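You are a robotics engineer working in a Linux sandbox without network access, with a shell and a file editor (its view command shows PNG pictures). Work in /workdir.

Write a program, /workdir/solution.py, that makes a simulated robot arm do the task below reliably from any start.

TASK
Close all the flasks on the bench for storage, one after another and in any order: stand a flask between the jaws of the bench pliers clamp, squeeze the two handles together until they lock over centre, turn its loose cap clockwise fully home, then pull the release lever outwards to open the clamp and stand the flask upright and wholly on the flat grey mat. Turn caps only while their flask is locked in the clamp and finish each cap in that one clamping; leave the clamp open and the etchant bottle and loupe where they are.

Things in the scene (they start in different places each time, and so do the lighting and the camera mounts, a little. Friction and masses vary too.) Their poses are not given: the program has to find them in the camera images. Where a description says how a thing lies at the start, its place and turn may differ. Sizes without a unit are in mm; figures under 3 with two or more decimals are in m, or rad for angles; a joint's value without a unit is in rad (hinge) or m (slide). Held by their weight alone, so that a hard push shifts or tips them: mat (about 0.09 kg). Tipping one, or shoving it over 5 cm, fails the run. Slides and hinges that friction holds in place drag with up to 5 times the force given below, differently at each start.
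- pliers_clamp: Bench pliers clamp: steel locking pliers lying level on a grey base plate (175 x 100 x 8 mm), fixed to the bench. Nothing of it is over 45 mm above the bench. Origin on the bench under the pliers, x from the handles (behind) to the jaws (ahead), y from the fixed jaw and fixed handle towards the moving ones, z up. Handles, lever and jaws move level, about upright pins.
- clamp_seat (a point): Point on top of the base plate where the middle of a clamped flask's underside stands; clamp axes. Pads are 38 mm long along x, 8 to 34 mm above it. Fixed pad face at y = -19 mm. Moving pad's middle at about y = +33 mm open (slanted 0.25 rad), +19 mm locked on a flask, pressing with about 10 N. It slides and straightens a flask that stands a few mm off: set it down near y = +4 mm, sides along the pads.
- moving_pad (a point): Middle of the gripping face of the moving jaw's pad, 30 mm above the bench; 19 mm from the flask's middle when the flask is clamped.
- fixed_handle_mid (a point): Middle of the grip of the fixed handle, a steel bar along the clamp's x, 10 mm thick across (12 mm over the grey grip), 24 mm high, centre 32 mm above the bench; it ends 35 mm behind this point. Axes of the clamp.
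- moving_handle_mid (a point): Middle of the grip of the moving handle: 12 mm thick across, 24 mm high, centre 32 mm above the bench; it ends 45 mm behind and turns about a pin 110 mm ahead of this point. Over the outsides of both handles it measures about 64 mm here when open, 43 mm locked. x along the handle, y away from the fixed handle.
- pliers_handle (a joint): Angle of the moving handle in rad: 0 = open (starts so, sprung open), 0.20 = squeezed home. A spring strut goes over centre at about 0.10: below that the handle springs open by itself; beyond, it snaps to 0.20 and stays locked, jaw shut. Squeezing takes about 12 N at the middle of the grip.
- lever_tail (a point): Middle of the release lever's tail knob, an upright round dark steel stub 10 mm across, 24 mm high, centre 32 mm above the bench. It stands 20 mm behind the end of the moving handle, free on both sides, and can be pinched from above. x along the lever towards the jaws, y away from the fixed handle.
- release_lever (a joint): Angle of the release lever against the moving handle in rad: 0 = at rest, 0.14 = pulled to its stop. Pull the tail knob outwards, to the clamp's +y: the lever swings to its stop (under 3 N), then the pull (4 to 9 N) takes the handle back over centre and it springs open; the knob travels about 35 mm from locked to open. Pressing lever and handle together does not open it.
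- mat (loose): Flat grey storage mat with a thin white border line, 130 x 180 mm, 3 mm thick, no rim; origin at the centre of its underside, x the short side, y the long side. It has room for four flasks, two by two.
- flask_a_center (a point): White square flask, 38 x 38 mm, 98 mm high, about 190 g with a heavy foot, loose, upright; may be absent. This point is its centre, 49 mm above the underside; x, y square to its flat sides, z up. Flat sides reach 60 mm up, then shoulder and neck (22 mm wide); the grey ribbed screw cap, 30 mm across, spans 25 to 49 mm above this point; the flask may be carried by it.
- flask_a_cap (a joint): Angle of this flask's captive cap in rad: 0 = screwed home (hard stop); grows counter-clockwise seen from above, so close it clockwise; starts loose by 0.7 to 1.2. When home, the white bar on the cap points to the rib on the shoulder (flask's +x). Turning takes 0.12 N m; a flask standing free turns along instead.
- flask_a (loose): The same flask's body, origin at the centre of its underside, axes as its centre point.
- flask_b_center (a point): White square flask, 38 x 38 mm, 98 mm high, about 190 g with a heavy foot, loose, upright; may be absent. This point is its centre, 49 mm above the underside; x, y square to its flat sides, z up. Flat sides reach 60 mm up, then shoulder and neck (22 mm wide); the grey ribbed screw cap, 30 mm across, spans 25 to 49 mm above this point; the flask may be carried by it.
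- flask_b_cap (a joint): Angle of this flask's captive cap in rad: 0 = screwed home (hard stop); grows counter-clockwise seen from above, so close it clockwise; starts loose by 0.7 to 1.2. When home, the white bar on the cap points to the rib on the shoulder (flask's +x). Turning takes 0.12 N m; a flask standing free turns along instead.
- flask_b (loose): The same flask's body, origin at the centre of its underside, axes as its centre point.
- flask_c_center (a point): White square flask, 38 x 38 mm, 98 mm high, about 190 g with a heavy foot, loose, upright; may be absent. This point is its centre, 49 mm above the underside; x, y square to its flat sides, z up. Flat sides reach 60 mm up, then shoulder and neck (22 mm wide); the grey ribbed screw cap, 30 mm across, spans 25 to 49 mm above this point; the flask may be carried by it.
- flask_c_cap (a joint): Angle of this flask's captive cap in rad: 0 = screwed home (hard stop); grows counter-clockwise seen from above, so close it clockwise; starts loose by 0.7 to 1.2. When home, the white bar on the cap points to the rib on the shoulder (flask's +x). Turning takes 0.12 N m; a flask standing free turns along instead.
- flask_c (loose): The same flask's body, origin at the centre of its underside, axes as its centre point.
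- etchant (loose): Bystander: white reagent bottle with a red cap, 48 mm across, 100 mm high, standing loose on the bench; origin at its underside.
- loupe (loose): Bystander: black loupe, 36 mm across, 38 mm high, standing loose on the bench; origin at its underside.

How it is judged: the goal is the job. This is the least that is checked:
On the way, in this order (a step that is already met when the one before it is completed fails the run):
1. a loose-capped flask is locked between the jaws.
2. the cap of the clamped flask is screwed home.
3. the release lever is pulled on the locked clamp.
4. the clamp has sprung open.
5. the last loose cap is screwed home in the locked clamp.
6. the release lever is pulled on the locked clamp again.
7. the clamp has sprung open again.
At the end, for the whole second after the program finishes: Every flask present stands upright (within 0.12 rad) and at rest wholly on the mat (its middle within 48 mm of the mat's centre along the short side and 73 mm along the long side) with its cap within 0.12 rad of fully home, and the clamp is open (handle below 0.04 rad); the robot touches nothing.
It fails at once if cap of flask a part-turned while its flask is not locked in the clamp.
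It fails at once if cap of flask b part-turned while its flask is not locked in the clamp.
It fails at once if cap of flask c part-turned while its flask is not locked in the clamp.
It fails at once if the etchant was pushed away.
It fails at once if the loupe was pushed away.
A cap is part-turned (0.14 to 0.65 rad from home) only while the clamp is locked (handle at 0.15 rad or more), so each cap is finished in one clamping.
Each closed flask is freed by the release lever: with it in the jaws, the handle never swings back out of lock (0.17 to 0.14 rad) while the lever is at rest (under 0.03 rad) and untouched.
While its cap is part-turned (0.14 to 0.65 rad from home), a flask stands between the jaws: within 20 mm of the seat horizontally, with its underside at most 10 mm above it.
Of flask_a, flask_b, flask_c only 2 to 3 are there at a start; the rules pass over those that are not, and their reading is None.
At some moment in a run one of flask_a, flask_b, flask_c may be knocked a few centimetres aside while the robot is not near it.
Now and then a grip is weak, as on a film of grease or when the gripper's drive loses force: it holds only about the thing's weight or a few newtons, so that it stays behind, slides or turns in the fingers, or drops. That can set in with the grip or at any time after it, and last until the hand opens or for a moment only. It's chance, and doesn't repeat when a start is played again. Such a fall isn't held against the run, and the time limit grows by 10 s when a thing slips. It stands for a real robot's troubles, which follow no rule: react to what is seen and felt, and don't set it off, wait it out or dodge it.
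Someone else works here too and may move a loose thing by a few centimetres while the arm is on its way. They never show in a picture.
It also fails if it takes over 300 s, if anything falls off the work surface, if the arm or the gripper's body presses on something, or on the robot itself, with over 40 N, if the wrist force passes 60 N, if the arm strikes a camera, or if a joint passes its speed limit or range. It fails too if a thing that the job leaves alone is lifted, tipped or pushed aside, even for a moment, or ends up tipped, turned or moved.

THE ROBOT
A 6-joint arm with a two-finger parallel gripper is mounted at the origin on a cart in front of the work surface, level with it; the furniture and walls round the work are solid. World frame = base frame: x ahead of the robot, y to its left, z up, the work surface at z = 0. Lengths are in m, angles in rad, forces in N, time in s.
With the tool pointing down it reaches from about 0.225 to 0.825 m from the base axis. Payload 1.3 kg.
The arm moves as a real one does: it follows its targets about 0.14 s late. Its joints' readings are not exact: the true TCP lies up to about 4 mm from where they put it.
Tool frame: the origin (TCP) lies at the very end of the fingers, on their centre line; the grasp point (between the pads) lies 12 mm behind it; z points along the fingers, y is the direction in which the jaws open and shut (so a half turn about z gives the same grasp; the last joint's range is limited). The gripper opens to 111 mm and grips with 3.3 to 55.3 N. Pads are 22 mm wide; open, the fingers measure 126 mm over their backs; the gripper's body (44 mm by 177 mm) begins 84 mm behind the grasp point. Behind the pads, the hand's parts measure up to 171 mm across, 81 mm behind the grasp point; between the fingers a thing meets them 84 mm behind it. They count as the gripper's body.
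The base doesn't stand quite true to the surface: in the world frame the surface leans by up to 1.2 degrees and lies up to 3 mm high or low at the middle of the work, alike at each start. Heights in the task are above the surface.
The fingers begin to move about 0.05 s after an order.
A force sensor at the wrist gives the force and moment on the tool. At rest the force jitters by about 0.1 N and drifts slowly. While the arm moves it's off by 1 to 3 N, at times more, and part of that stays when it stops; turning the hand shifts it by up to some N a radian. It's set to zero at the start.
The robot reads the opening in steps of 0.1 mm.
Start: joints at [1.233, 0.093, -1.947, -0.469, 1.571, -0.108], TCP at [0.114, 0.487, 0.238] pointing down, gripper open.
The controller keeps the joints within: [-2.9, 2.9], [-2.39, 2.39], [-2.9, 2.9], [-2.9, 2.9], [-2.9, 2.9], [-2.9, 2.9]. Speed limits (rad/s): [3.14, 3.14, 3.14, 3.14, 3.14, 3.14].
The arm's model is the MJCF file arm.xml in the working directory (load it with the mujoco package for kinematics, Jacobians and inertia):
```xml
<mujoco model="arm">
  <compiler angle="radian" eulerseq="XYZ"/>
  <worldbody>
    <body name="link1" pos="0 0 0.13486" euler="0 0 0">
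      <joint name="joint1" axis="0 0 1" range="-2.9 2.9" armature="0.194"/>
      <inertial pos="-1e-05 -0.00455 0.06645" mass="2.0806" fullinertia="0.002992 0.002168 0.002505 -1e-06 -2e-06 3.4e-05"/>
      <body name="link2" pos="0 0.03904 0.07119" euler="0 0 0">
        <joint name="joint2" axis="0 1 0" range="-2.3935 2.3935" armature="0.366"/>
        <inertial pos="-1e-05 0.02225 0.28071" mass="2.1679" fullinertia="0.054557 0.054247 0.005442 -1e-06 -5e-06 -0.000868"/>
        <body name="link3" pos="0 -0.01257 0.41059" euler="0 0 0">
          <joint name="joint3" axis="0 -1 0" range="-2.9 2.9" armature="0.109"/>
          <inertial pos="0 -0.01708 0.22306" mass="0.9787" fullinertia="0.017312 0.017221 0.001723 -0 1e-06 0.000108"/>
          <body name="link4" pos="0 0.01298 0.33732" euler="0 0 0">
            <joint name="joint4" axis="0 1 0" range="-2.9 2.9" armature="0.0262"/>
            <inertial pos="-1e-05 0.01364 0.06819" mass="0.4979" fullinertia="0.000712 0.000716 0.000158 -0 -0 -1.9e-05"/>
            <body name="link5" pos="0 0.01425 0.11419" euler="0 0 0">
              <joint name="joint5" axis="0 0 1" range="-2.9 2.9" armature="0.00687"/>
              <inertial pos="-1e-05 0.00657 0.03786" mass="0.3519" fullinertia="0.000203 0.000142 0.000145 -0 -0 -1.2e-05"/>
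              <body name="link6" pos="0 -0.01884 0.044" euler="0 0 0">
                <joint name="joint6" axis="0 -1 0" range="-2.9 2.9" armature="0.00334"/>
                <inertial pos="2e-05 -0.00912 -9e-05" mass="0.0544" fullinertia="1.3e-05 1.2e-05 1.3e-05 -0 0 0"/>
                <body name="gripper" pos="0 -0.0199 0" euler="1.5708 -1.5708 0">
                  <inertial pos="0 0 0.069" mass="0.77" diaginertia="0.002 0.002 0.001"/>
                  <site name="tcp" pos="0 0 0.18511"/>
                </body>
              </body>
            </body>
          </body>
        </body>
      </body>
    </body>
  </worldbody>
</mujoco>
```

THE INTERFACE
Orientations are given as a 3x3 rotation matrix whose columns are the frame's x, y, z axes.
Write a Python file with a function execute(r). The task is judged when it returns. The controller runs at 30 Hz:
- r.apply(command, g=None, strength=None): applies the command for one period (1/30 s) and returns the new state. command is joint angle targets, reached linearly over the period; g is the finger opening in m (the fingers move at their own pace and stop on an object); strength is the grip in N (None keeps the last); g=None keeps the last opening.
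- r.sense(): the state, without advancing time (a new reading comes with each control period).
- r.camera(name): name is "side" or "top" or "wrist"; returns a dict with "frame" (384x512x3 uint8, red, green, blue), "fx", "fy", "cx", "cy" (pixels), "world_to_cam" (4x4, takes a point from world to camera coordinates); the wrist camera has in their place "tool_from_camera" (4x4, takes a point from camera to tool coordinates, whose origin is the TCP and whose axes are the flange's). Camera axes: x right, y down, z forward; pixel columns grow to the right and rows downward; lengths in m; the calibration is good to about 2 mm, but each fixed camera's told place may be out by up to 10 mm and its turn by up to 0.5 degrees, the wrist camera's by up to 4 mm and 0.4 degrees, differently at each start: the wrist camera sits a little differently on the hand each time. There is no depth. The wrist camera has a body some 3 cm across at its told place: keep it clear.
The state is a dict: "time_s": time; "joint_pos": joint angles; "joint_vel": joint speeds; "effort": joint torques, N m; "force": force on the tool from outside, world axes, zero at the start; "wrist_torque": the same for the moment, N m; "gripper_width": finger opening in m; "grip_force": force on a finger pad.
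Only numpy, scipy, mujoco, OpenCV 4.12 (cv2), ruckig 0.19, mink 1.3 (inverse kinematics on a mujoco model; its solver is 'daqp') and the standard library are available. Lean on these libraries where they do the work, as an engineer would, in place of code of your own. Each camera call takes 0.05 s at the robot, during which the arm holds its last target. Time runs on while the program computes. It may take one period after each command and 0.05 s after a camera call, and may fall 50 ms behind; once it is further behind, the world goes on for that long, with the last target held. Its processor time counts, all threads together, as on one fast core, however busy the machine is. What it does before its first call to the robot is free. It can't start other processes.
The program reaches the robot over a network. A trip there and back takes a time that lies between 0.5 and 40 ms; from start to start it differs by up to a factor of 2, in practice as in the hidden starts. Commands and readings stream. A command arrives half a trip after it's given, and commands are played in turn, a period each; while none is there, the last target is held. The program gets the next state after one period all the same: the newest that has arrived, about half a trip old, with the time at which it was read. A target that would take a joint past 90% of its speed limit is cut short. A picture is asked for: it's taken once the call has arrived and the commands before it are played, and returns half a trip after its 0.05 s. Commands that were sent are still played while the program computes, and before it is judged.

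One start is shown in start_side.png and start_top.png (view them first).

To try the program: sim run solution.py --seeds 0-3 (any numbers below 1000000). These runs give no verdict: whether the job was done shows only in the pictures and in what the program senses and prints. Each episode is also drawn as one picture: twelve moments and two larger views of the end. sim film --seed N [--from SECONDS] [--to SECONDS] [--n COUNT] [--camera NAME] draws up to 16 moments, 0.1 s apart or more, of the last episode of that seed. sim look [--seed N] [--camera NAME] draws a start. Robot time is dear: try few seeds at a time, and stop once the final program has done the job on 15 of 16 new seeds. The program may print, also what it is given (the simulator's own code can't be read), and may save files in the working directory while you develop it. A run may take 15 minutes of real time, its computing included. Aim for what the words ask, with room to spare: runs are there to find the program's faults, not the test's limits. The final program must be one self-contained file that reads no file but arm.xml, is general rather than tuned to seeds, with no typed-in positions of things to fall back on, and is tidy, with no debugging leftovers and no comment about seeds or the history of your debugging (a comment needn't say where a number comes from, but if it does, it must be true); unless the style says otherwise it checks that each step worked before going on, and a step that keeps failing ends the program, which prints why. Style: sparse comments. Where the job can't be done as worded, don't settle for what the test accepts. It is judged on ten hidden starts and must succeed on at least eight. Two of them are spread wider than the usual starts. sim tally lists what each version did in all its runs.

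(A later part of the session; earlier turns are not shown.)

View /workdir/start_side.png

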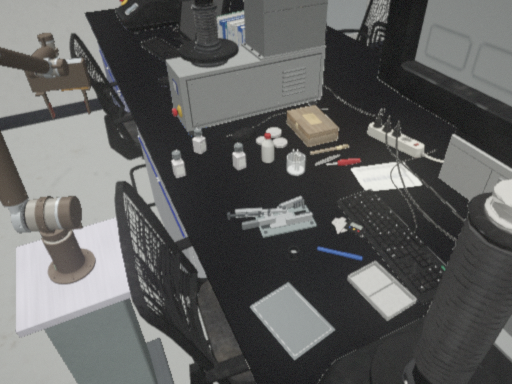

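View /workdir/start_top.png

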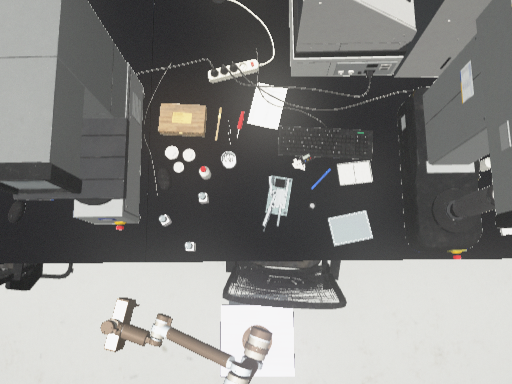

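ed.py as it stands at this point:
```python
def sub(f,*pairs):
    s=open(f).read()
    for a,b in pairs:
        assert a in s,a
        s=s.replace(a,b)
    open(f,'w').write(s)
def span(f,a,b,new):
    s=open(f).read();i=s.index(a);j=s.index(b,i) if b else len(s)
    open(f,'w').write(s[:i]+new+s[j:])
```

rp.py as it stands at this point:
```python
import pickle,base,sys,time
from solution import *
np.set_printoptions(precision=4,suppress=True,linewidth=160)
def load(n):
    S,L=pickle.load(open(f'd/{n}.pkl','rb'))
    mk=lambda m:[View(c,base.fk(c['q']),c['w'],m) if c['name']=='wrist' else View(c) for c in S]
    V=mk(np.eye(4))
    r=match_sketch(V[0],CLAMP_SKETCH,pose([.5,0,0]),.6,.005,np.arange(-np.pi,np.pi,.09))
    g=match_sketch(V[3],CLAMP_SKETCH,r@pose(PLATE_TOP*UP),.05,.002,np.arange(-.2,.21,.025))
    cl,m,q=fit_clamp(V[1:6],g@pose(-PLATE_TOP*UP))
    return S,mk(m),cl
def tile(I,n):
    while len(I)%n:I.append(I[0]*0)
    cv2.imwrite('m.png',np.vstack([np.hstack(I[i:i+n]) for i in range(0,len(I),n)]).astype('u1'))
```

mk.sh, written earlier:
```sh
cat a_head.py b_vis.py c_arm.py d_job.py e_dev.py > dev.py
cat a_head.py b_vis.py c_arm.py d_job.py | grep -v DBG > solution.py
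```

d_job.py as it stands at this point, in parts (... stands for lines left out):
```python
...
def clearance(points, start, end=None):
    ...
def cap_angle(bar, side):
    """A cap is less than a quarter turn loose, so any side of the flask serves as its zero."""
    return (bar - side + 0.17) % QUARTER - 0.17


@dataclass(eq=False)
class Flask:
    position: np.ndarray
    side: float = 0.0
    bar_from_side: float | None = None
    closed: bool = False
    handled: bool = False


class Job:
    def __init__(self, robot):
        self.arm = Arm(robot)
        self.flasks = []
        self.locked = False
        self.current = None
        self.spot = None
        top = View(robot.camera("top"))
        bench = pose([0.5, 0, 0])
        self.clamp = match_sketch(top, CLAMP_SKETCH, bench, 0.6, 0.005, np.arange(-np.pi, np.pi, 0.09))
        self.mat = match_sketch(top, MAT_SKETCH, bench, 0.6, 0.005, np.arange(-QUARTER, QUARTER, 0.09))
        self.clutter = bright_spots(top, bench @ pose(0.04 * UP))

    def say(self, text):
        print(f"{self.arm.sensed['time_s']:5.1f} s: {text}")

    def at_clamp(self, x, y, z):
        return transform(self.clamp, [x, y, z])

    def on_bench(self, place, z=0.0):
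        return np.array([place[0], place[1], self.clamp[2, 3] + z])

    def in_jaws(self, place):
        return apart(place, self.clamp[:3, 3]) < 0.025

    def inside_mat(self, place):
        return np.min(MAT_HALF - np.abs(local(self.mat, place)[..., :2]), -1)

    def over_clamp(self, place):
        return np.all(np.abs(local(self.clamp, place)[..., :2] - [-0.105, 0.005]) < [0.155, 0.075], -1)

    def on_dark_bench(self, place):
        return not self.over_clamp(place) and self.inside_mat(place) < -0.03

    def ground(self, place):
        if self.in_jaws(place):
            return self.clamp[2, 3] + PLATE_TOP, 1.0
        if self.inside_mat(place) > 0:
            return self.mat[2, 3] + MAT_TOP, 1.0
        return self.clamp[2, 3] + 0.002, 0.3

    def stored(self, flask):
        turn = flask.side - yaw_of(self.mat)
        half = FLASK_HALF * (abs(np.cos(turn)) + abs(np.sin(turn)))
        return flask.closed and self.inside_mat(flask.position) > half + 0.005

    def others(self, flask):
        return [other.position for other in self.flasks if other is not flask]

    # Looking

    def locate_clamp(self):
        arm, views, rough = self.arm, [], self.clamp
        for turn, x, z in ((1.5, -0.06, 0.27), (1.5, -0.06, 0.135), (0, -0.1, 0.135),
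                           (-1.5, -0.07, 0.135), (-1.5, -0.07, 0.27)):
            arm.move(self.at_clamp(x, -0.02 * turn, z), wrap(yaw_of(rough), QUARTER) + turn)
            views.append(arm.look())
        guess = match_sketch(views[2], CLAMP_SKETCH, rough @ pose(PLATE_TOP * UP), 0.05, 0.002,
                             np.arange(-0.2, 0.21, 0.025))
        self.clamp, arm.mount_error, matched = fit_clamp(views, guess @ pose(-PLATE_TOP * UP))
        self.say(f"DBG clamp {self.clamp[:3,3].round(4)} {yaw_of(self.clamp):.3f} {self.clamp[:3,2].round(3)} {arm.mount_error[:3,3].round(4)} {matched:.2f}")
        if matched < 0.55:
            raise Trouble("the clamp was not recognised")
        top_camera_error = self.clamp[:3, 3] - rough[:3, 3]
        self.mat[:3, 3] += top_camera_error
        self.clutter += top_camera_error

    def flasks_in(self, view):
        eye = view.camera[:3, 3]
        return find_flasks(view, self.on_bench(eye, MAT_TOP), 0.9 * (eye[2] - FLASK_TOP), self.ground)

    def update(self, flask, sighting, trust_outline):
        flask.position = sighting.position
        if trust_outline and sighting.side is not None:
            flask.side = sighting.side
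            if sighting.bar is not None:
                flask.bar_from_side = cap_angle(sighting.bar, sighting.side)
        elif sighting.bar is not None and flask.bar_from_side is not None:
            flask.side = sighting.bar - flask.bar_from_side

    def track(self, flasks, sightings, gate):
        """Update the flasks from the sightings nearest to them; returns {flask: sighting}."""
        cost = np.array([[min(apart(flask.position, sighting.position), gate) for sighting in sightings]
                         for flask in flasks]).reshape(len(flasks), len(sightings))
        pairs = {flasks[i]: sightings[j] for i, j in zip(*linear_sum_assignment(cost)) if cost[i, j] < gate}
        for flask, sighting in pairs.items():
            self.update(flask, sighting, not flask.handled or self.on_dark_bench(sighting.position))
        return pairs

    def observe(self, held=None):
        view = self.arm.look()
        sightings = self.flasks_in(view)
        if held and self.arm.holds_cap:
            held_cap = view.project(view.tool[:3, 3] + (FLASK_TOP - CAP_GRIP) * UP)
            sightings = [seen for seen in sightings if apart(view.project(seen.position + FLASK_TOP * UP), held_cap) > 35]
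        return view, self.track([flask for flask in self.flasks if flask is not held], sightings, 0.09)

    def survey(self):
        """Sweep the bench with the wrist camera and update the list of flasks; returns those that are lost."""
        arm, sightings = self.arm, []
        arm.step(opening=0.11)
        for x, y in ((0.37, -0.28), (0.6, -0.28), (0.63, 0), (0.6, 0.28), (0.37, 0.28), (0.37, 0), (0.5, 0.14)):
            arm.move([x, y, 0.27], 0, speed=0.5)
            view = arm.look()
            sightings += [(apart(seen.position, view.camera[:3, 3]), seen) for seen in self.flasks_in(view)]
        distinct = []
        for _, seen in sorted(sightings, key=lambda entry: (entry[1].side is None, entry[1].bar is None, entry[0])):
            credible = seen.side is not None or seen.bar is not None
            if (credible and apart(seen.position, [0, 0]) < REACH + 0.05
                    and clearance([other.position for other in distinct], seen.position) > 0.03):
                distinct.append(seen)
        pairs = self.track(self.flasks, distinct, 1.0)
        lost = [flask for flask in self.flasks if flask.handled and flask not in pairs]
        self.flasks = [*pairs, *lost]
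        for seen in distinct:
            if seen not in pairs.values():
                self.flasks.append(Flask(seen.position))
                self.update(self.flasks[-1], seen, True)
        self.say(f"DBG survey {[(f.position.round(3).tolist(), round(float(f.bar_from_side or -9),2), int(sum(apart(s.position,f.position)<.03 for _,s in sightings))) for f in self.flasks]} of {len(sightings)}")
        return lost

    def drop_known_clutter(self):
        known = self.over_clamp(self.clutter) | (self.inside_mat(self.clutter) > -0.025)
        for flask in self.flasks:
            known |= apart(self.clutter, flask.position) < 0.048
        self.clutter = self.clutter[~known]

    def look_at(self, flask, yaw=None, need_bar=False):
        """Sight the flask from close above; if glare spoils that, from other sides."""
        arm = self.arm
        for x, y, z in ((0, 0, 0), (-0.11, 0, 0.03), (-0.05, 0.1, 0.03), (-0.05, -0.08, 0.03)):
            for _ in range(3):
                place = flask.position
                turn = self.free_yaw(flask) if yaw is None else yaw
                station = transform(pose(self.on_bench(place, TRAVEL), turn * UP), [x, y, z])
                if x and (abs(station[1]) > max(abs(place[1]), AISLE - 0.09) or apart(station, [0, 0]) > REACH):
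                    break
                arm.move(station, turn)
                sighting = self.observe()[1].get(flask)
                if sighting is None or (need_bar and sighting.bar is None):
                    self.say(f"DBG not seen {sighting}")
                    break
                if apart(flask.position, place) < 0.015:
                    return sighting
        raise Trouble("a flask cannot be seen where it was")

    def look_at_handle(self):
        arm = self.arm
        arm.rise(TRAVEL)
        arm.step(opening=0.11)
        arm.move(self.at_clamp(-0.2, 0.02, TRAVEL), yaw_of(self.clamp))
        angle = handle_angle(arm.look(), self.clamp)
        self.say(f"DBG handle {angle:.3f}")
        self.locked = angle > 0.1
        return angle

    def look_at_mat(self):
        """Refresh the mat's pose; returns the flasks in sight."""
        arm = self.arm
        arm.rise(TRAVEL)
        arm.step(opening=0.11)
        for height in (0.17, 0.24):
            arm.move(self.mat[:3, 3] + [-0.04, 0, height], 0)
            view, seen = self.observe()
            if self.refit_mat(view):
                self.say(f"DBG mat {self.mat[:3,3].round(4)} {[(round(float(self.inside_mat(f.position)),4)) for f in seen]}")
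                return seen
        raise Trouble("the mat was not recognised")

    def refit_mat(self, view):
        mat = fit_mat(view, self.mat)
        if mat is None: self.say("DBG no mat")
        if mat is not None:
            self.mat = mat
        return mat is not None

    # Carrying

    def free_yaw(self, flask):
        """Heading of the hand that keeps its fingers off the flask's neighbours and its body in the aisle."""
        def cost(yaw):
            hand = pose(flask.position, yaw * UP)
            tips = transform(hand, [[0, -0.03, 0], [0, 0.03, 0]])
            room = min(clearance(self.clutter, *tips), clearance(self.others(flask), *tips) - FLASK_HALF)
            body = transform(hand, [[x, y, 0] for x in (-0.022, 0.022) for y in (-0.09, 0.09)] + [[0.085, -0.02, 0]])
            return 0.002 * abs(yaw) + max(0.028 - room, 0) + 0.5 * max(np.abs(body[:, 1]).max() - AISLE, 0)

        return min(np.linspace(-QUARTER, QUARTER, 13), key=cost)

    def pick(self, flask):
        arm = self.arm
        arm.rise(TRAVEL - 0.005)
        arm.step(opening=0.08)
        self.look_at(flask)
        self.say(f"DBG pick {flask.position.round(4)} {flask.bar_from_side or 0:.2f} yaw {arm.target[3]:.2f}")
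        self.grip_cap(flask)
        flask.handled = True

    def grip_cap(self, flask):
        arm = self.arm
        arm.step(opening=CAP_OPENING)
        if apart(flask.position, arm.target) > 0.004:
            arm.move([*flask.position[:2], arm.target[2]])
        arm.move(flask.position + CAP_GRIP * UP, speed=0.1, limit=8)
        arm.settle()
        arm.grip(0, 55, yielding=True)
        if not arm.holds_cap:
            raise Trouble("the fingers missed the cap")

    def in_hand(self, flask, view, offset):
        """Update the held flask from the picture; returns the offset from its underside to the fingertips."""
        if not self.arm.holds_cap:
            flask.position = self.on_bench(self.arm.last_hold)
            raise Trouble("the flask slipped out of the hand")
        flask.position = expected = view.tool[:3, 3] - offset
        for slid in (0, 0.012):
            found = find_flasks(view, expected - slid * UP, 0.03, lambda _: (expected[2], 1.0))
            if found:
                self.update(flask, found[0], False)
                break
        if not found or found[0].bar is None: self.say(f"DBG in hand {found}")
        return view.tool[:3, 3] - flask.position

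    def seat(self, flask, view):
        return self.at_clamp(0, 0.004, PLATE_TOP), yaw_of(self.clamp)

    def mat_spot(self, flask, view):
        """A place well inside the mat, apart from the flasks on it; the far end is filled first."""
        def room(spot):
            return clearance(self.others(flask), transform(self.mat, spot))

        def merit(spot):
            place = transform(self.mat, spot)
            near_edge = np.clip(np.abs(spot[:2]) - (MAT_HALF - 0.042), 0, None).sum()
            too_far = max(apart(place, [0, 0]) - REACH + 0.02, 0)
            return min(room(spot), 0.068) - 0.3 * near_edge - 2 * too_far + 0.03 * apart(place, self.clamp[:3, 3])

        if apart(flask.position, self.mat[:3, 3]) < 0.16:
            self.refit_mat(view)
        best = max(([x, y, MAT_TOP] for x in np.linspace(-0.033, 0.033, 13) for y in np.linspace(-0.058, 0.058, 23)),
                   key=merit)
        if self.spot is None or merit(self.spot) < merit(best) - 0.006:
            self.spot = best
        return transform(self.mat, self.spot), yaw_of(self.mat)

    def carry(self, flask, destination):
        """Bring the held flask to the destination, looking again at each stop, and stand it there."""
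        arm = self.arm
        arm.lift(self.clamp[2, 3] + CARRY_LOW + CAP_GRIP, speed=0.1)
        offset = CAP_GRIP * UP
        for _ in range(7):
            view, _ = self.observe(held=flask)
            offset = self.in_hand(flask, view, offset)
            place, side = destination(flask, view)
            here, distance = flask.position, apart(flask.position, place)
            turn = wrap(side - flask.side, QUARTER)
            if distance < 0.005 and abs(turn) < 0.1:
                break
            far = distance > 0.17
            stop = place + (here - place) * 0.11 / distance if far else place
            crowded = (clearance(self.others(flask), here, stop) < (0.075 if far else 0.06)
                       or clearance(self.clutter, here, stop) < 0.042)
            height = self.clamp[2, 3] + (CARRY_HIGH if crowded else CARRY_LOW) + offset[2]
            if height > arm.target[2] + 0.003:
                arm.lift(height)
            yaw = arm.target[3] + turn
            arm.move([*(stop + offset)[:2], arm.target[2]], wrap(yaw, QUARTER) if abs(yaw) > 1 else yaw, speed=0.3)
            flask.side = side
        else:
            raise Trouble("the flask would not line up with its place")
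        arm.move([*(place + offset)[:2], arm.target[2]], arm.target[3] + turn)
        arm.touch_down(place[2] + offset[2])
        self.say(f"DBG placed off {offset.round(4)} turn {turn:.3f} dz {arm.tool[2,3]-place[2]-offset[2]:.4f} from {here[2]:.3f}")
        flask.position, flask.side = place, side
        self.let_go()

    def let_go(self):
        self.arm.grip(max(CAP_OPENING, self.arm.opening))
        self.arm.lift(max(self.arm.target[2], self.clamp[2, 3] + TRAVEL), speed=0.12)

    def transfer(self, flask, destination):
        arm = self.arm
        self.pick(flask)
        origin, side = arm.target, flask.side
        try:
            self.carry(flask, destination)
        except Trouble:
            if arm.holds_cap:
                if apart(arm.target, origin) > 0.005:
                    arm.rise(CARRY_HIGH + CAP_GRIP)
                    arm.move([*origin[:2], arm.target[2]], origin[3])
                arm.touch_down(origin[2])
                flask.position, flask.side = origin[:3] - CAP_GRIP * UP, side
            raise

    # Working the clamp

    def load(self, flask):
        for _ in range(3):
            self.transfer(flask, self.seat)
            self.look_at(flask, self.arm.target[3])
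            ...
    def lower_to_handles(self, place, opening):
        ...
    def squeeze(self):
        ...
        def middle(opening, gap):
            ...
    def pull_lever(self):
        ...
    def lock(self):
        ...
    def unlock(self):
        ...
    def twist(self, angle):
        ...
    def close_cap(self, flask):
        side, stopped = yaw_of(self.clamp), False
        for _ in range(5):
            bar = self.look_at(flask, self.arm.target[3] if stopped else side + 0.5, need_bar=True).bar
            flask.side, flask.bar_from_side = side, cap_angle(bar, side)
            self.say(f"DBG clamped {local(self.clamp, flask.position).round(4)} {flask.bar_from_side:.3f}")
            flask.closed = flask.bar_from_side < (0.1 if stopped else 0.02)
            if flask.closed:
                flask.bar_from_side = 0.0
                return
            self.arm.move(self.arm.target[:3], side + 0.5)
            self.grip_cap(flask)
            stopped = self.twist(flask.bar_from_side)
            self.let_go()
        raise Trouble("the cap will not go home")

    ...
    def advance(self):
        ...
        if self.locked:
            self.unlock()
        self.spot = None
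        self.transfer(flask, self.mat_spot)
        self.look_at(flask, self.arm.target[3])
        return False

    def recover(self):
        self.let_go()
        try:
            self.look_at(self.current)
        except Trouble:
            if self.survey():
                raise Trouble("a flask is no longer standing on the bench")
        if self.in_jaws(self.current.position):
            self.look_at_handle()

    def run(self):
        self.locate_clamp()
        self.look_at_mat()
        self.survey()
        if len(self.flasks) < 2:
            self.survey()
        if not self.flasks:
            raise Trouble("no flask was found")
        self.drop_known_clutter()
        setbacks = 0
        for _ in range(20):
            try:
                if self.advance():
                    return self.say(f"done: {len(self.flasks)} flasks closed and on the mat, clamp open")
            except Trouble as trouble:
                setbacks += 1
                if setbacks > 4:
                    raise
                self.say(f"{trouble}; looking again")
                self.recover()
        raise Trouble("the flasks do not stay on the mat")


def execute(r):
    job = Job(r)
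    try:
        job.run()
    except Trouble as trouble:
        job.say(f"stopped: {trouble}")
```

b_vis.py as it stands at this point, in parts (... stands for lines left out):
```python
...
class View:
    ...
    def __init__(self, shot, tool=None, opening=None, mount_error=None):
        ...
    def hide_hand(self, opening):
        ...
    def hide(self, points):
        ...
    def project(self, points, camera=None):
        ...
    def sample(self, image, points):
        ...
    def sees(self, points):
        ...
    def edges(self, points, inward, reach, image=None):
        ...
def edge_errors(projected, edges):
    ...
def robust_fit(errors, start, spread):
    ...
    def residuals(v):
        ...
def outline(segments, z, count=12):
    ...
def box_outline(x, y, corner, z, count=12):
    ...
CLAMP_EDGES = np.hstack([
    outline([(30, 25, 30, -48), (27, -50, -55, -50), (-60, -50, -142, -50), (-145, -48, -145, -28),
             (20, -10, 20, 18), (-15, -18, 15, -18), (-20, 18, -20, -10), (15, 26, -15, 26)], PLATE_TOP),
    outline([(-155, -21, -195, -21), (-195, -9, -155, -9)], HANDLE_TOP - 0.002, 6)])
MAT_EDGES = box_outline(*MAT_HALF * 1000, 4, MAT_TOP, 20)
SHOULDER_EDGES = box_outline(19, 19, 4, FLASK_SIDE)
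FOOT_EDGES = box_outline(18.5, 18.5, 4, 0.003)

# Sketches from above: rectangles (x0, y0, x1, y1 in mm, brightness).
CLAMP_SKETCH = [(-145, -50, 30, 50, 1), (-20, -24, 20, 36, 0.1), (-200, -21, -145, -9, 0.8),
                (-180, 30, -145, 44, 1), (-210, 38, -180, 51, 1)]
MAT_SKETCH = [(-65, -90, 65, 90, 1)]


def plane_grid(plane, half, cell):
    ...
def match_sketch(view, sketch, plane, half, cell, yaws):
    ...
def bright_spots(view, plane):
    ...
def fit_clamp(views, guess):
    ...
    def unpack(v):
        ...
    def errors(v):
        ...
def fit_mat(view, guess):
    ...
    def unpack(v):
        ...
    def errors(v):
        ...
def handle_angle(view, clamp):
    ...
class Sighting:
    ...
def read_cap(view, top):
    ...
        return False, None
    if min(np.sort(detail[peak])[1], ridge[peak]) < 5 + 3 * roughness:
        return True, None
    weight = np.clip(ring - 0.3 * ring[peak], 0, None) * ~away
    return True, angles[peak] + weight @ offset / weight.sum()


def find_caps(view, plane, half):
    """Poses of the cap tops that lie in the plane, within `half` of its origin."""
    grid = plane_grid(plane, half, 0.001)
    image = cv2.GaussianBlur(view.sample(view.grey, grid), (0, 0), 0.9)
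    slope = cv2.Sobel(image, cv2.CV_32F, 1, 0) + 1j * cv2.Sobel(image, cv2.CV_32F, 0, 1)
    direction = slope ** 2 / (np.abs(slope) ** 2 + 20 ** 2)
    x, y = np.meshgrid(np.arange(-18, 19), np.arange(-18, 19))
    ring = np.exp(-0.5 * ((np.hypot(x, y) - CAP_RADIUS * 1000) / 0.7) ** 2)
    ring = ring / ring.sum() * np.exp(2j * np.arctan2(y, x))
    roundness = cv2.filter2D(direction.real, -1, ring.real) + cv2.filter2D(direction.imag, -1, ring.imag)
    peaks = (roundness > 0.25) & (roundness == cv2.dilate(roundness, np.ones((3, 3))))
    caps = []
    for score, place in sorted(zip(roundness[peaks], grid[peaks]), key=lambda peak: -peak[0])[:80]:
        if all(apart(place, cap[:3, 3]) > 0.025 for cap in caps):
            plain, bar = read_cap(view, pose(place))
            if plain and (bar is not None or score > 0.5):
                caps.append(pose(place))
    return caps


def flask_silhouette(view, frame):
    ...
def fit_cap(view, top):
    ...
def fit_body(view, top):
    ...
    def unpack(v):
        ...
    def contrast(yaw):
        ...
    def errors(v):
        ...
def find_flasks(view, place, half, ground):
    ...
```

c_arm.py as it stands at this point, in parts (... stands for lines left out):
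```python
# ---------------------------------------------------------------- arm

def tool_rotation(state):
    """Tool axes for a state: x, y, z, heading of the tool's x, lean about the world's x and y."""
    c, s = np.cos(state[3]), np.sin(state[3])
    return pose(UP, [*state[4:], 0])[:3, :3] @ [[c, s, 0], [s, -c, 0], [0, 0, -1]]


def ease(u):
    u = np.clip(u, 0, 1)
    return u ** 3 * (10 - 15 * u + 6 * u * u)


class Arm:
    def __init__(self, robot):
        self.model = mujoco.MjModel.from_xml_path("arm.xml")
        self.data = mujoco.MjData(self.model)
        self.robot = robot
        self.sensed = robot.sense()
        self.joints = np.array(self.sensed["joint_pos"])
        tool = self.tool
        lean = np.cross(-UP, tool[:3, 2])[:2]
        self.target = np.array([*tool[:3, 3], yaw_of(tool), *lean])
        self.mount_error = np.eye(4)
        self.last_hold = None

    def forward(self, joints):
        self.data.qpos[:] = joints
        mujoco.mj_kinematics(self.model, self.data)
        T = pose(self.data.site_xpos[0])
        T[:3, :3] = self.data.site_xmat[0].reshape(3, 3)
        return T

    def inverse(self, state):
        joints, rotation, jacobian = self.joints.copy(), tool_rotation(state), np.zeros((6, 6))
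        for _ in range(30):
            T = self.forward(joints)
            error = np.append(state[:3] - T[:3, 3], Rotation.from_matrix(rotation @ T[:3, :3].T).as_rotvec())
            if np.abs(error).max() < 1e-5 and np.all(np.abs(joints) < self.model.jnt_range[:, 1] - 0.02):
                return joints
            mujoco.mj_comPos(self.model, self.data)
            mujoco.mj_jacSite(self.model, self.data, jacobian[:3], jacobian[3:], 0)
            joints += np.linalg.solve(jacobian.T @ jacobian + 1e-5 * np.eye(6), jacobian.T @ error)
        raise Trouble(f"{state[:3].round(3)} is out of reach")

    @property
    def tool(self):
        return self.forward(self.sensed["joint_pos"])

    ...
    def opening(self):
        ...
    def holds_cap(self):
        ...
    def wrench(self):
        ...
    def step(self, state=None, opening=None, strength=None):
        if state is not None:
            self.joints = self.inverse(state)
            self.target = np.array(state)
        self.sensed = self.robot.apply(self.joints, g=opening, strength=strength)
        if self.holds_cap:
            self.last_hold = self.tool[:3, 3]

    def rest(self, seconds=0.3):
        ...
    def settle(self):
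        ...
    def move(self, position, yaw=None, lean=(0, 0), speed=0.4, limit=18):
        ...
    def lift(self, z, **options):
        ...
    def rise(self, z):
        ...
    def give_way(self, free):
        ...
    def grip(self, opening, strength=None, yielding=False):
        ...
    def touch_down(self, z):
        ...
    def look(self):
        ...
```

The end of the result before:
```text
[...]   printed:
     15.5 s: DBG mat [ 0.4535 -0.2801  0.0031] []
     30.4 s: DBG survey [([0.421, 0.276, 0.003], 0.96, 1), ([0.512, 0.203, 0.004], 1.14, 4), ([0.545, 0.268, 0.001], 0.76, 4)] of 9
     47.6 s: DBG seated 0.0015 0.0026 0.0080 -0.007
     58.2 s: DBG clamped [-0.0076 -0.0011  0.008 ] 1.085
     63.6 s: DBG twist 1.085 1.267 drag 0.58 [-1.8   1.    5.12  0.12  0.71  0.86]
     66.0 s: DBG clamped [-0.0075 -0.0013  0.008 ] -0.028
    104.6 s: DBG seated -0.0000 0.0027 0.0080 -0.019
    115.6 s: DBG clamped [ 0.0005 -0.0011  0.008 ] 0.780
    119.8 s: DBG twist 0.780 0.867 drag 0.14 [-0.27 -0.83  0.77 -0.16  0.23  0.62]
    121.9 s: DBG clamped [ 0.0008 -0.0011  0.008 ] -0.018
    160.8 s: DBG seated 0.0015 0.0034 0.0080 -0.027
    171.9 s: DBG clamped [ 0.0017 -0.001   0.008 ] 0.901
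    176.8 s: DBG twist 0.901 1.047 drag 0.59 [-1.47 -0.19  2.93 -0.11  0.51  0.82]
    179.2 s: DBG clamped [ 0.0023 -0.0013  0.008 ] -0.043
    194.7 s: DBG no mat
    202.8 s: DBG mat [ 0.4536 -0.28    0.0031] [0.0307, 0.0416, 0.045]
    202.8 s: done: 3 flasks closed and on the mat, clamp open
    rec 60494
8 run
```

```bash
cd /workdir; python - <<'E'
from ed import *
sub('d_job.py',('''        for _ in range(5):
            bar =''','''        for turns in range(5):
            bar ='''),("0.1 if stopped else 0.02","0.1 if stopped else 0.07 if turns > 1 else 0.02"),
('''            self.arm.move(self.arm.target[:3], side + 0.5)
''','''            if flask.bar_from_side > 0.72 and apart(flask.position, self.clamp[:3, 3]) > 0.013:
                self.unlock()
                raise Trouble("the jaws pushed the flask off its seat")
            self.arm.move(self.arm.target[:3], side + 0.5)
'''))
E
sh mk.sh; cat > f_inj.py <<'E'

_F={'cnt':{}, 'act':None,'n':0}
def _hook(name):
    o=getattr(Job,name)
    def w(self,*a,**k):
        c=_F['cnt'][name]=_F['cnt'].get(name,0)+1
        _F['act']=PLAN.get((name,c));_F['n']=0;_F['job']=self;_F['p0']=self.arm.tool[:3,3]
        if _F['act']:self.say(f"INJ {name} {_F['act']}")
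        try:return o(self,*a,**k)
        finally:_F['act']=None
    setattr(Job,name,w)
for n in('carry','squeeze','twist'):_hook(n)
_oa=_R.apply
def _ap(s,q,g=None,strength=None):
    a=_F['act']
    if a=='weak':strength=3.3
    elif a:
        j=_F['job'];p=j.arm.tool[:3,3]
        trig=np.linalg.norm(p-_F['p0'])>=a[1] if a[0]=='after' else apart(p,j.clamp[:3,3])<a[1]
        if trig or _F['n']:
            _F['n']+=1
            if _F['n']<8:g=.036
            elif _F['n']==a[2]:g=0
    return _oa(s,q,g,strength)
_R.apply=_ap
E
mkinj(){ (sed 's/setbacks > 4/setbacks > 8/' dev.py; cat f_inj.py; echo "PLAN=$2") > $1; }
mkinj i1.py "{('carry',1):('after',0,35),('carry',2):('after',.1,8),('squeeze',1):'weak',('twist',1):'weak',('carry',4):('after',.14,8)}"
mkinj i2.py "{('carry',1):('near',.01,8),('carry',3):('after',.05,8),('carry',5):('near',.04,8)}"
mkinj i3.py "{('carry',1):'weak',('carry',2):('after',.062,8)}"
for a in "i1.py --seeds 12" "i2.py --seeds 13" "i3.py --seeds 15"; do sim run $a | grep -vE "DBG (clamp |in hand \[S)"; done
```

```text
seed 12: ran (68.81 s, 0.12 s of it while the program computed)
  peaks (forces smoothed over 0.04 s; joint_speed as a share of its limit): {'wrist_N': 2.62, 'joint_speed': 0.66}; upsets: ['flask_a knocked at 16.7 s']
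  printed:
     15.5 s: DBG mat [ 0.5725 -0.4199 -0.0005] []
     30.6 s: DBG survey [([0.644, 0.293, 0.004], 0.96, 2), ([0.48, 0.175, 0.004], 1.15, 3)] of 5
     32.4 s: DBG pick [0.4796 0.174  0.0034] 1.10 yaw 0.00
     34.7 s: INJ carry ('after', 0, 35)
     36.0 s: the flask slipped out of the hand; looking again
     38.4 s: DBG pick [0.4797 0.174  0.0036] 1.10 yaw 0.00
     40.4 s: INJ carry ('after', 0.1, 8)
     44.1 s: the flask slipped out of the hand; looking again
     46.4 s: DBG not seen None
     48.0 s: DBG not seen None
     49.6 s: DBG not seen None
     51.7 s: DBG not seen None
     67.2 s: DBG survey [([0.644, 0.293, 0.003], 0.97, 2), ([0.588, 0.048, 0.0], 1.1, 0)] of 2
     67.2 s: stopped: a flask is no longer standing on the bench
    rec 31811
seed 12 drawn, picture: /workdir/pics/film_20_12.png
1 run
seed 13: ran (178.18 s, 0.22 s of it while the program computed)
  peaks (forces smoothed over 0.04 s; joint_speed as a share of its limit): {'wrist_N': 8.26, 'joint_speed': 0.69}; upsets: ['flask_a was moved 32 mm at 6.9 s', 'flask_a knocked at 57.2 s']
  printed:
     15.4 s: DBG mat [ 0.4664 -0.3719  0.001 ] []
     30.0 s: DBG survey [([0.604, 0.174, 0.002], 0.93, 3), ([0.52, 0.176, 0.002], 1.14, 3)] of 6
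     31.9 s: DBG pick [0.6029 0.1725 0.0009] 0.93 yaw 0.00
     34.0 s: INJ carry ('near', 0.01, 8)
     39.6 s: the flask slipped out of the hand; looking again
     44.8 s: DBG handle -0.005
     46.9 s: DBG pick [ 0.6698 -0.0534  0.007 ] 0.93 yaw 0.00
     54.0 s: DBG placed off [-0.0001 -0.0003  0.078 ] turn -0.004 dz 0.0001 from 0.059
     56.0 s: DBG seated 0.0014 0.0041 0.0080 -0.028
     61.5 s: DBG squeezed 0.041509 [-0.0007  0.    ]
     64.3 s: DBG handle 0.195
     66.2 s: DBG clamped [ 0.0026 -0.0016  0.008 ] 0.957
     71.0 s: DBG twist 0.957 1.047 drag 0.35 [-0.53  0.42  1.9  -0.1   0.33  0.68]
     73.4 s: DBG clamped [ 0.003  -0.0014  0.008 ] -0.010
     81.7 s: DBG handle -0.005
     83.8 s: DBG pick [ 0.6693 -0.0586  0.007 ] 0.00 yaw 0.00
     85.7 s: INJ carry ('after', 0.05, 8)
     87.5 s: the flask slipped out of the hand; looking again
     91.5 s: DBG handle -0.005
     93.6 s: DBG pick [ 0.6753 -0.0568  0.007 ] 0.00 yaw 0.00
    103.7 s: DBG placed off [-0.0002 -0.0003  0.078 ] turn 0.022 dz 0.0003 from 0.059
    108.9 s: DBG pick [0.5188 0.1742 0.0019] 1.19 yaw 0.00
    110.9 s: INJ carry ('near', 0.04, 8)
    116.5 s: the flask slipped out of the hand; looking again
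    120.7 s: DBG handle -0.003
    122.8 s: DBG pick [ 0.6794 -0.0517  0.007 ] 1.19 yaw 0.00
    130.2 s: DBG placed off [ 0.     -0.0002  0.078 ] turn -0.012 dz 0.0002 from 0.059
    132.1 s: DBG seated 0.0016 0.0044 0.0080 -0.029
    137.7 s: DBG squeezed 0.041509 [-0.0006  0.    ]
    140.6 s: DBG handle 0.197
    142.5 s: DBG clamped [ 0.0018 -0.0016  0.008 ] 1.183
    147.8 s: DBG twist 1.183 1.313 drag 0.54 [-0.7   0.63  3.3   0.05  0.39  0.78]
    150.2 s: DBG clamped [ 0.0025 -0.0015  0.008 ] -0.017
    158.5 s: DBG handle -0.003
    160.7 s: DBG pick [ 0.669  -0.0585  0.007 ] 0.00 yaw 0.00
    170.5 s: DBG placed off [-0.0001 -0.0001  0.078 ] turn -0.010 dz 0.0001 from 0.059
    174.2 s: DBG mat [ 0.4663 -0.372   0.0008] [0.0403]
    176.6 s: done: 2 flasks closed and on the mat, clamp open
    rec 76171
seed 13 drawn, picture: /workdir/pics/film_21_13.png
1 run
seed 15: ran (104.21 s, 0.34 s of it while the program computed)
  peaks (forces smoothed over 0.04 s; joint_speed as a share of its limit): {'wrist_N': 7.85, 'joint_speed': 0.64}; upsets: ['flask_b knocked at 37.6 s']
  printed:
     15.1 s: DBG mat [ 0.5318 -0.3679  0.    ] []
     30.0 s: DBG survey [([0.506, 0.391, 0.004], 1.09, 3), ([0.439, 0.232, 0.006], 1.17, 4)] of 7
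     31.9 s: DBG pick [0.4377 0.232  0.0042] 1.16 yaw 0.00
     33.8 s: INJ carry weak
     42.9 s: DBG placed off [-0.0001 -0.0001  0.078 ] turn -0.005 dz -0.0008 from 0.061
     44.9 s: DBG seated 0.0025 0.0011 0.0080 -0.021
     50.4 s: DBG squeezed 0.041509 [-0.0004 -0.0003]
     53.8 s: DBG handle 0.197
     55.8 s: DBG clamped [ 0.0037 -0.0016  0.008 ] 1.274
     60.3 s: DBG twist 1.274 1.280 drag 0.28 [-1.87 -1.41  3.8  -0.37  0.49  0.75]
     62.7 s: DBG clamped [ 0.0037 -0.0022  0.008 ] -0.022
     71.3 s: DBG handle -0.005
     73.3 s: DBG pick [0.6634 0.0645 0.0085] 0.00 yaw 0.00
     75.1 s: INJ carry ('after', 0.062, 8)
     79.2 s: the flask slipped out of the hand; looking again
     82.3 s: DBG not seen None
     83.9 s: DBG not seen None
     85.4 s: DBG not seen None
     87.5 s: DBG not seen None
    102.7 s: DBG survey [([0.555, 0.362, 0.005], 1.12, 2), ([0.627, -0.052, 0.001], -9.0, 0)] of 2
    102.7 s: stopped: a flask is no longer standing on the bench
    rec 86335
seed 15 drawn, picture: /workdir/pics/film_22_15.png
1 run
```

```bash
cd /workdir; cat > t8.py <<'E'
from rp import *
I=[]
for n,ts in (('31811',(44.1,46.4,48)),('86335',(79.2,82.3,83.9)),('72822',(92.2,)),('60494',(194.7,)),('76171',(174.2,))):
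  S,L=pickle.load(open(f'd/{n}.pkl','rb'))
  for t in ts:
    k=np.argmin([abs(s['t']-t) for s in S]);I.append(S[k]['frame'][...,::-1]);print(n,k)
tile(I,3)
E
python t8.py
```

View /workdir/m.png

```text
31811 19
31811 20
31811 21
86335 25
86335 26
86335 27
72822 29
60494 53
76171 56
```

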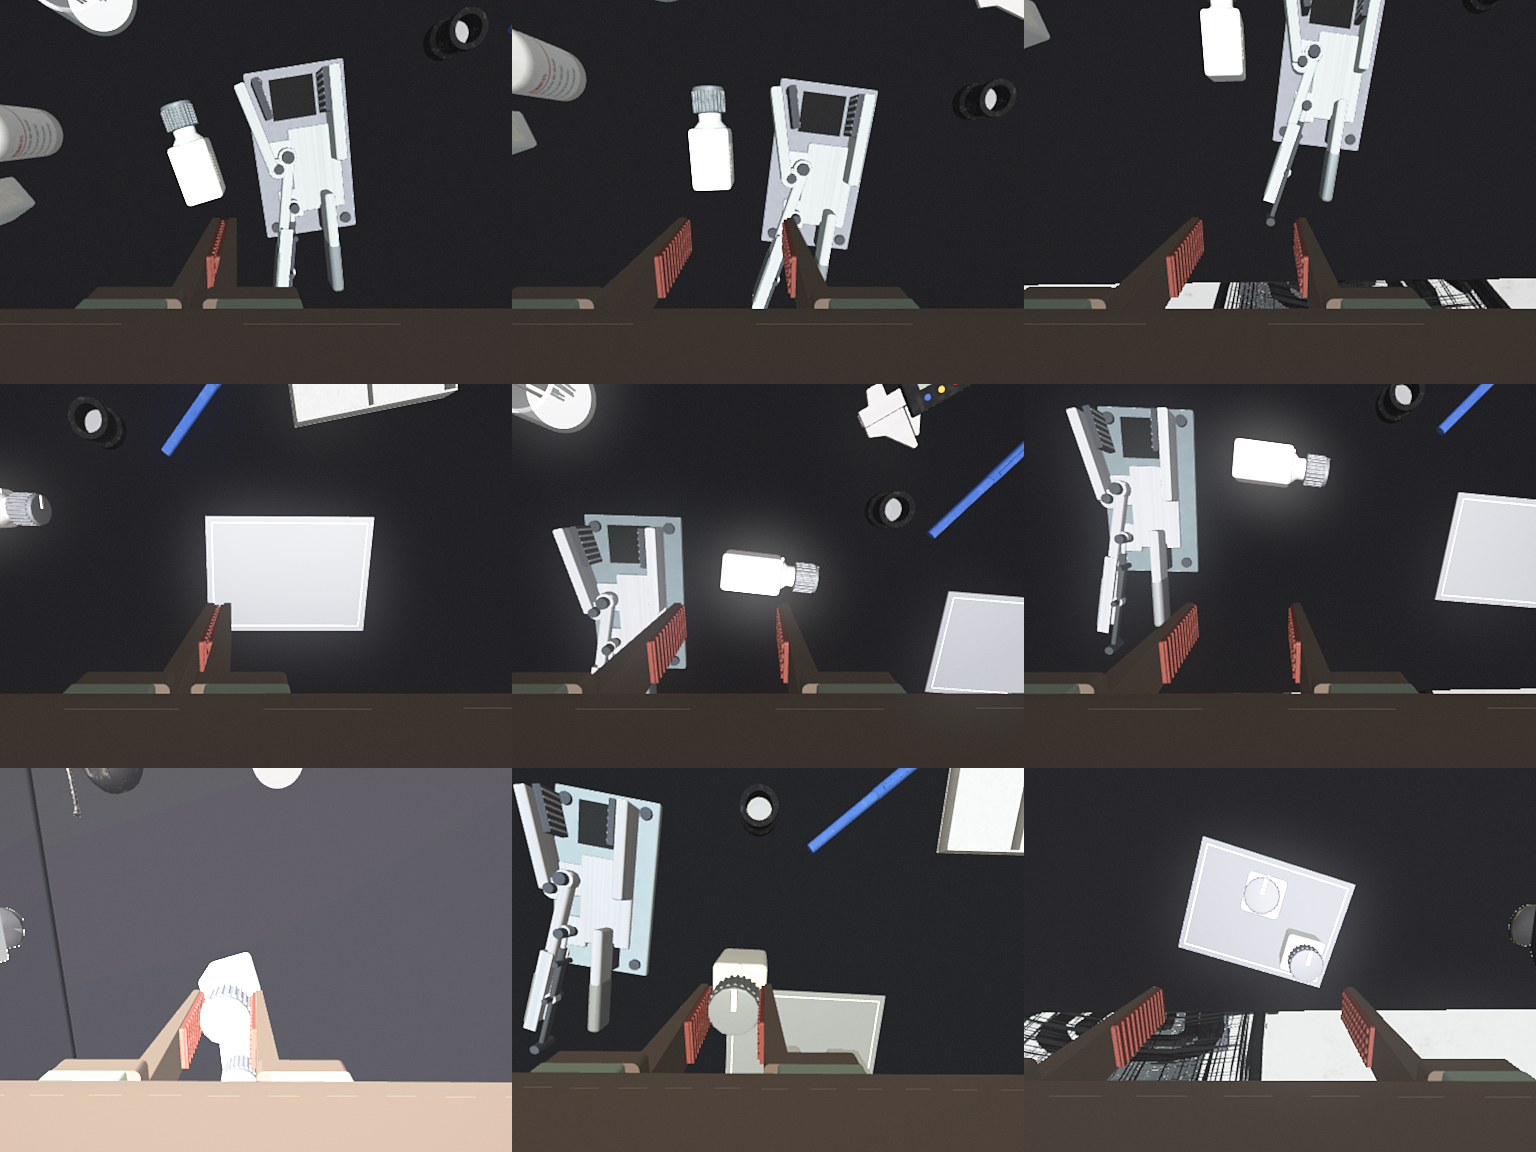

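```bash
cd /workdir; python - <<'E'
from ed import *
sub('b_vis.py',('''# Sketches from above''','''LYING_EDGES = outline([(0, -16, 0, 16), (3, 19, 30, 19), (30, 19, 58, 19), (58, -19, 30, -19), (30, -19, 3, -19),
                       (75, 14.5, 94, 14.5), (94, -14.5, 75, -14.5), (96, 12, 96, -12)], 0, 20)

# Sketches from above'''),
('''def find_caps(''','''def edge_directions(view, grid):
    """Direction of the edge at each grid point as a doubled angle, whichever side is brighter."""
    image = cv2.GaussianBlur(view.sample(view.grey, grid), (0, 0), 0.9)
    slope = cv2.Sobel(image, cv2.CV_32F, 1, 0) + 1j * cv2.Sobel(image, cv2.CV_32F, 0, 1)
    return slope ** 2 / (np.abs(slope) ** 2 + 20 ** 2)


def agreement(directions, pattern):
    pattern = pattern / np.abs(pattern).sum()
    return cv2.filter2D(directions.real, -1, pattern.real) + cv2.filter2D(directions.imag, -1, pattern.imag)


def find_caps('''),
('''    image = cv2.GaussianBlur(view.sample(view.grey, grid), (0, 0), 0.9)
    slope = cv2.Sobel(image, cv2.CV_32F, 1, 0) + 1j * cv2.Sobel(image, cv2.CV_32F, 0, 1)
    direction = slope ** 2 / (np.abs(slope) ** 2 + 20 ** 2)
''',''),
('''    ring = ring / ring.sum() * np.exp(2j * np.arctan2(y, x))
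    roundness = cv2.filter2D(direction.real, -1, ring.real) + cv2.filter2D(direction.imag, -1, ring.imag)
''','''    roundness = agreement(edge_directions(view, grid), ring * np.exp(2j * np.arctan2(y, x)))
'''))
open('b_vis.py','a').write('''def find_lying(view, place, half):
    """Middle and foot-to-cap heading of a flask lying near the place, or None."""
    cell, rim = 0.0015, 38
    grid = plane_grid(pose(place + 0.036 * UP), half + rim * cell, cell)
    directions = edge_directions(view, grid) * view.sees(grid)
    best, found = 0.55, None
    for yaw in np.arange(-np.pi, np.pi, 0.06):
        points, inward = transform(pose([0, 0, 0], yaw * UP), LYING_EDGES - [[[FLASK_TOP / 2, 0, 0]], [[0, 0, 0]]])
        columns, rows, _ = (points.T / cell).round().astype(int) + rim
        pattern = np.zeros((2 * rim + 1,) * 2, complex)
        pattern[rows, columns] = (inward[:, 0] + 1j * inward[:, 1]) ** 2
        score = agreement(directions, pattern)[rim:-rim, rim:-rim]
        if score.max() > best:
            middle = grid[rim:-rim, rim:-rim][np.unravel_index(score.argmax(), score.shape)]
            best, found = score.max(), (np.append(middle[:2], place[2]), yaw)
    print("DBG lying", best, found)
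    return found


''')
sub('c_arm.py',('''    @property
    def tool(self)''','''    def can_follow(self, states):
        joints = self.joints
        try:
            for start, end in zip([self.target, *states], states):
                for state in np.linspace(start, end, 12):
                    joints = self.inverse(state, joints)
                    if abs(joints[2]) < 0.35:
                        return False
        except Trouble:
            return False
        return True

    @property
    def tool(self)'''),("def inverse(self, state):","def inverse(self, state, near):"),("self.joints.copy(), tool_rot","near.copy(), tool_rot"),("self.inverse(state)","self.inverse(state, self.joints)"),
('''    def lift(''','''    def go(self, state, **options):
        self.move(state[:3], state[3], state[4:], **options)

    def lift('''),
('''def ease(''','''def leaning_grasp(point, yaw, towards, angle):
    """State with the grasp point at `point` and the fingers leaning by `angle` towards a heading."""
    state = np.array([*point, yaw, *angle * np.cross(-UP, heading(towards))[:2]])
    state[:3] += 0.012 * tool_rotation(state)[:, 2]
    return state


def raised(state, z):
    return np.array([*state[:2], z, *state[3:]])


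def ease('''),
('''def tool_rotation''','''# Points on the gripper's body and the wrist camera, in the tool frame.
HAND = np.array([(x, y, z) for x in (-0.022, 0.022) for y in np.linspace(-0.09, 0.09, 7) for z in (-0.093, -0.13, -0.18)]
                + [(0.085, 0.018, -0.15)])


def tool_rotation'''))
f='d_job.py'
sub(f,('''            hand = pose(flask.position, yaw * UP)
            tips = transform(hand,''','''            tips = transform(pose(flask.position, yaw * UP),'''),
("transform(hand, [[x, y, 0] for x in (-0.022, 0.022) for y in (-0.09, 0.09)] + [[0.085, -0.02, 0]])","hand_points([*flask.position, yaw, 0, 0])"),
("    # Working the clamp",'''    # Standing a fallen flask up

    def look_down(self, place):
        self.arm.step(opening=0.11)
        self.arm.move(self.on_bench(place, 0.17) - [0.05, 0, 0], 0)
        view, seen = self.observe()
        for xs, ys in (((-0.145, 0.03), (-0.05, 0.05)), ((-0.235, -0.145), (-0.022, 0.05))):
            view.hide([self.at_clamp(x, y, z) for x in xs for y in ys for z in (0, 0.03)])
        return view, seen

    def hand_room(self, flask, state):
        """Gap between the leaning hand and the things that stand about, up to what is ample."""
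        points = hand_points(state)
        gaps = [min(clearance(self.clutter, point), clearance(self.others(flask), point) - 0.027)
                for point in points[points[:, 2] < 0.115]]
        return min([0.03, AISLE + 0.03 - np.abs(points[:, 1]).max(), *gaps])

    def plan_stand_up(self, flask, middle, axis):
        """A leaning grasp across the body, and the state a quarter turn on in which the flask stands."""
        hold, plans = 0.04, []
        point = self.on_bench(middle + (hold - FLASK_TOP / 2) * heading(axis), 0.027)
        spots = [spot for home in self.homes for spot in np.linspace(middle, home, 6)
                 if (self.on_dark_bench(spot) or self.inside_mat(spot) > 0.035)
                 and clearance(self.others(flask), spot) > 0.07 and clearance(self.clutter, spot) > 0.05]
        for lean in (0.75, 0.55, 0.4):
            grasp = leaning_grasp(point, wrap(axis, np.pi), axis, -lean)
            room = self.hand_room(flask, grasp)
            for spot in spots:
                for turn in (0, -0.9, 0.9):
                    stand = leaning_grasp(self.on_bench(spot, hold + 0.004), grasp[3] + turn, axis + turn, QUARTER - lean)
                    effort = 0.01 * apart(spot, middle) + 0.001 * abs(turn) - 0.01 * lean
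                    plans.append((min(room, self.hand_room(flask, stand)), effort, grasp, stand))
        for room, _, grasp, stand in sorted(plans, key=lambda plan: plan[1] - plan[0]):
            if room > 0 and self.arm.can_follow([raised(grasp, 0.17), grasp, raised(stand, 0.17), stand]):
                return grasp, stand
        raise Trouble("there is no room to stand the fallen flask up")

    def stand_up(self, flask, near):
        arm = self.arm
        lying = find_lying(self.look_down(near)[0], near, 0.02)
        if lying is None:
            raise Trouble("the fallen flask cannot be made out")
        flask.position = lying[0]
        grasp, stand = self.plan_stand_up(flask, *lying)
        self.say(f"DBG stand {grasp.round(3)} {stand.round(3)}")
        arm.step(opening=0.056)
        arm.go(raised(grasp, 0.17))
        arm.go(grasp, speed=0.12, limit=8)
        arm.settle()
        arm.grip(0, 55, yielding=True)
        if abs(arm.opening - 2 * FLASK_HALF) > 0.005:
            raise Trouble("the fingers missed the fallen flask")
        arm.lift(0.17)
        arm.go(raised(stand, 0.17))
        if abs(arm.opening - 2 * FLASK_HALF) > 0.005:
            raise Trouble("the fallen flask slipped out of the hand")
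        flask.position, flask.bar_from_side = self.on_bench(stand), 0.0 if flask.closed else flask.bar_from_side
        arm.touch_down(stand[2])
        self.let_go()

    # Working the clamp'''),
("        self.current = None\n","        self.homes = []\n        self.current = None\n"))
sub('c_arm.py',("def leaning_grasp",'''def hand_points(state):
    return HAND @ tool_rotation(state).T + state[:3]


def leaning_grasp'''))
span(f,"    def recover","def execute",'''    def recover(self):
        flask = self.current
        self.let_go()
        view, seen = self.look_down(flask.position)
        if flask not in seen:
            lying = find_lying(view, self.on_bench(flask.position), 0.13)
            if lying:
                self.say("standing a fallen flask up")
                self.stand_up(flask, lying[0])
            try:
                self.look_at(flask)
            except Trouble:
                if self.survey():
                    raise Trouble("a flask cannot be found standing on the bench")
        if self.in_jaws(flask.position):
            self.look_at_handle()

    def run(self):
        self.locate_clamp()
        self.look_at_mat()
        self.survey()
        if len(self.flasks) < 2:
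            self.survey()
        if not self.flasks:
            raise Trouble("no flask was found")
        self.homes = self.others(None)
        self.drop_known_clutter()
        setbacks, upset = 0, False
        for _ in range(20):
            try:
                if upset:
                    self.recover()
                    upset = False
                if self.advance():
                    return self.say(f"done: {len(self.flasks)} flasks closed and on the mat, clamp open")
            except Trouble as trouble:
                setbacks, upset = setbacks + 1, True
                if setbacks > 4:
                    raise
                self.say(f"{trouble}; looking again")
        raise Trouble("the flasks do not stay on the mat")


''')
E
sh mk.sh; cat > t9.py <<'E'
from rp import *
import dev
src=open('dev.py').read().replace("best, found = 0.55","best, found = 0.1");G={};exec(src,dev.__dict__)
for n,ks in (('31811',(19,20,22,23,10,11)),('86335',(26,27,28,14)),('76171',(56,14,20,25))):
  S,V,cl=load(n)
  for k in ks:
    v=V[k];t=time.time()
    for xs, ys in (((-0.145, 0.03), (-0.05, 0.05)), ((-0.235, -0.145), (-0.022, 0.05))):
        v.hide([transform(cl,[x, y, z]) for x in xs for y in ys for z in (0, 0.03)])
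    print(n,k,end=' ');dev.find_lying(v,np.array([v.tool[0,3]+.05,v.tool[1,3],0]),.13)
print(time.time()-t)
E
python t9.py
```

```text
31811 19 DBG lying 0.8995889 (array([0.6409, 0.0827, 0.    ]), np.float64(-0.021592653589790345))
31811 20 DBG lying 0.8981202 (array([0.6408, 0.0828, 0.    ]), np.float64(-0.021592653589790345))
31811 22 DBG lying 0.9164858 (array([0.6398, 0.0857, 0.    ]), np.float64(0.03840734641020971))
31811 23 DBG lying 0.8311312 (array([0.6417, 0.0815, 0.    ]), np.float64(-0.021592653589790345))
31811 10 DBG lying 0.48228404 (array([0.653 , 0.2677, 0.    ]), np.float64(-1.2815926535897915))
31811 11 DBG lying 0.4972219 (array([0.3287, 0.2919, 0.    ]), np.float64(1.538407346410211))
86335 26 DBG lying 0.9247552 (array([ 0.6307, -0.0789,  0.    ]), np.float64(-1.6415926535897918))
86335 27 DBG lying 0.9122158 (array([ 0.6289, -0.079 ,  0.    ]), np.float64(-1.7015926535897918))
86335 28 DBG lying 0.8957864 (array([ 0.6287, -0.0775,  0.    ]), np.float64(-1.7015926535897918))
86335 14 DBG lying 0.43779692 (array([0.3764, 0.2233, 0.    ]), np.float64(-1.6415926535897918))
76171 56 DBG lying 0.51737326 (array([ 0.4432, -0.4319,  0.    ]), np.float64(-0.3215926535897906))
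76171 14 DBG lying 0.4761707 (array([0.5396, 0.1683, 0.    ]), np.float64(-0.14159265358979045))
76171 20 DBG lying 0.3742921 (array([ 0.8188, -0.1823,  0.    ]), np.float64(1.5984073464102106))
76171 25 DBG lying 0.5320808 (array([ 0.8488, -0.1547,  0.    ]), np.float64(1.538407346410211))
1.0459156036376953
```

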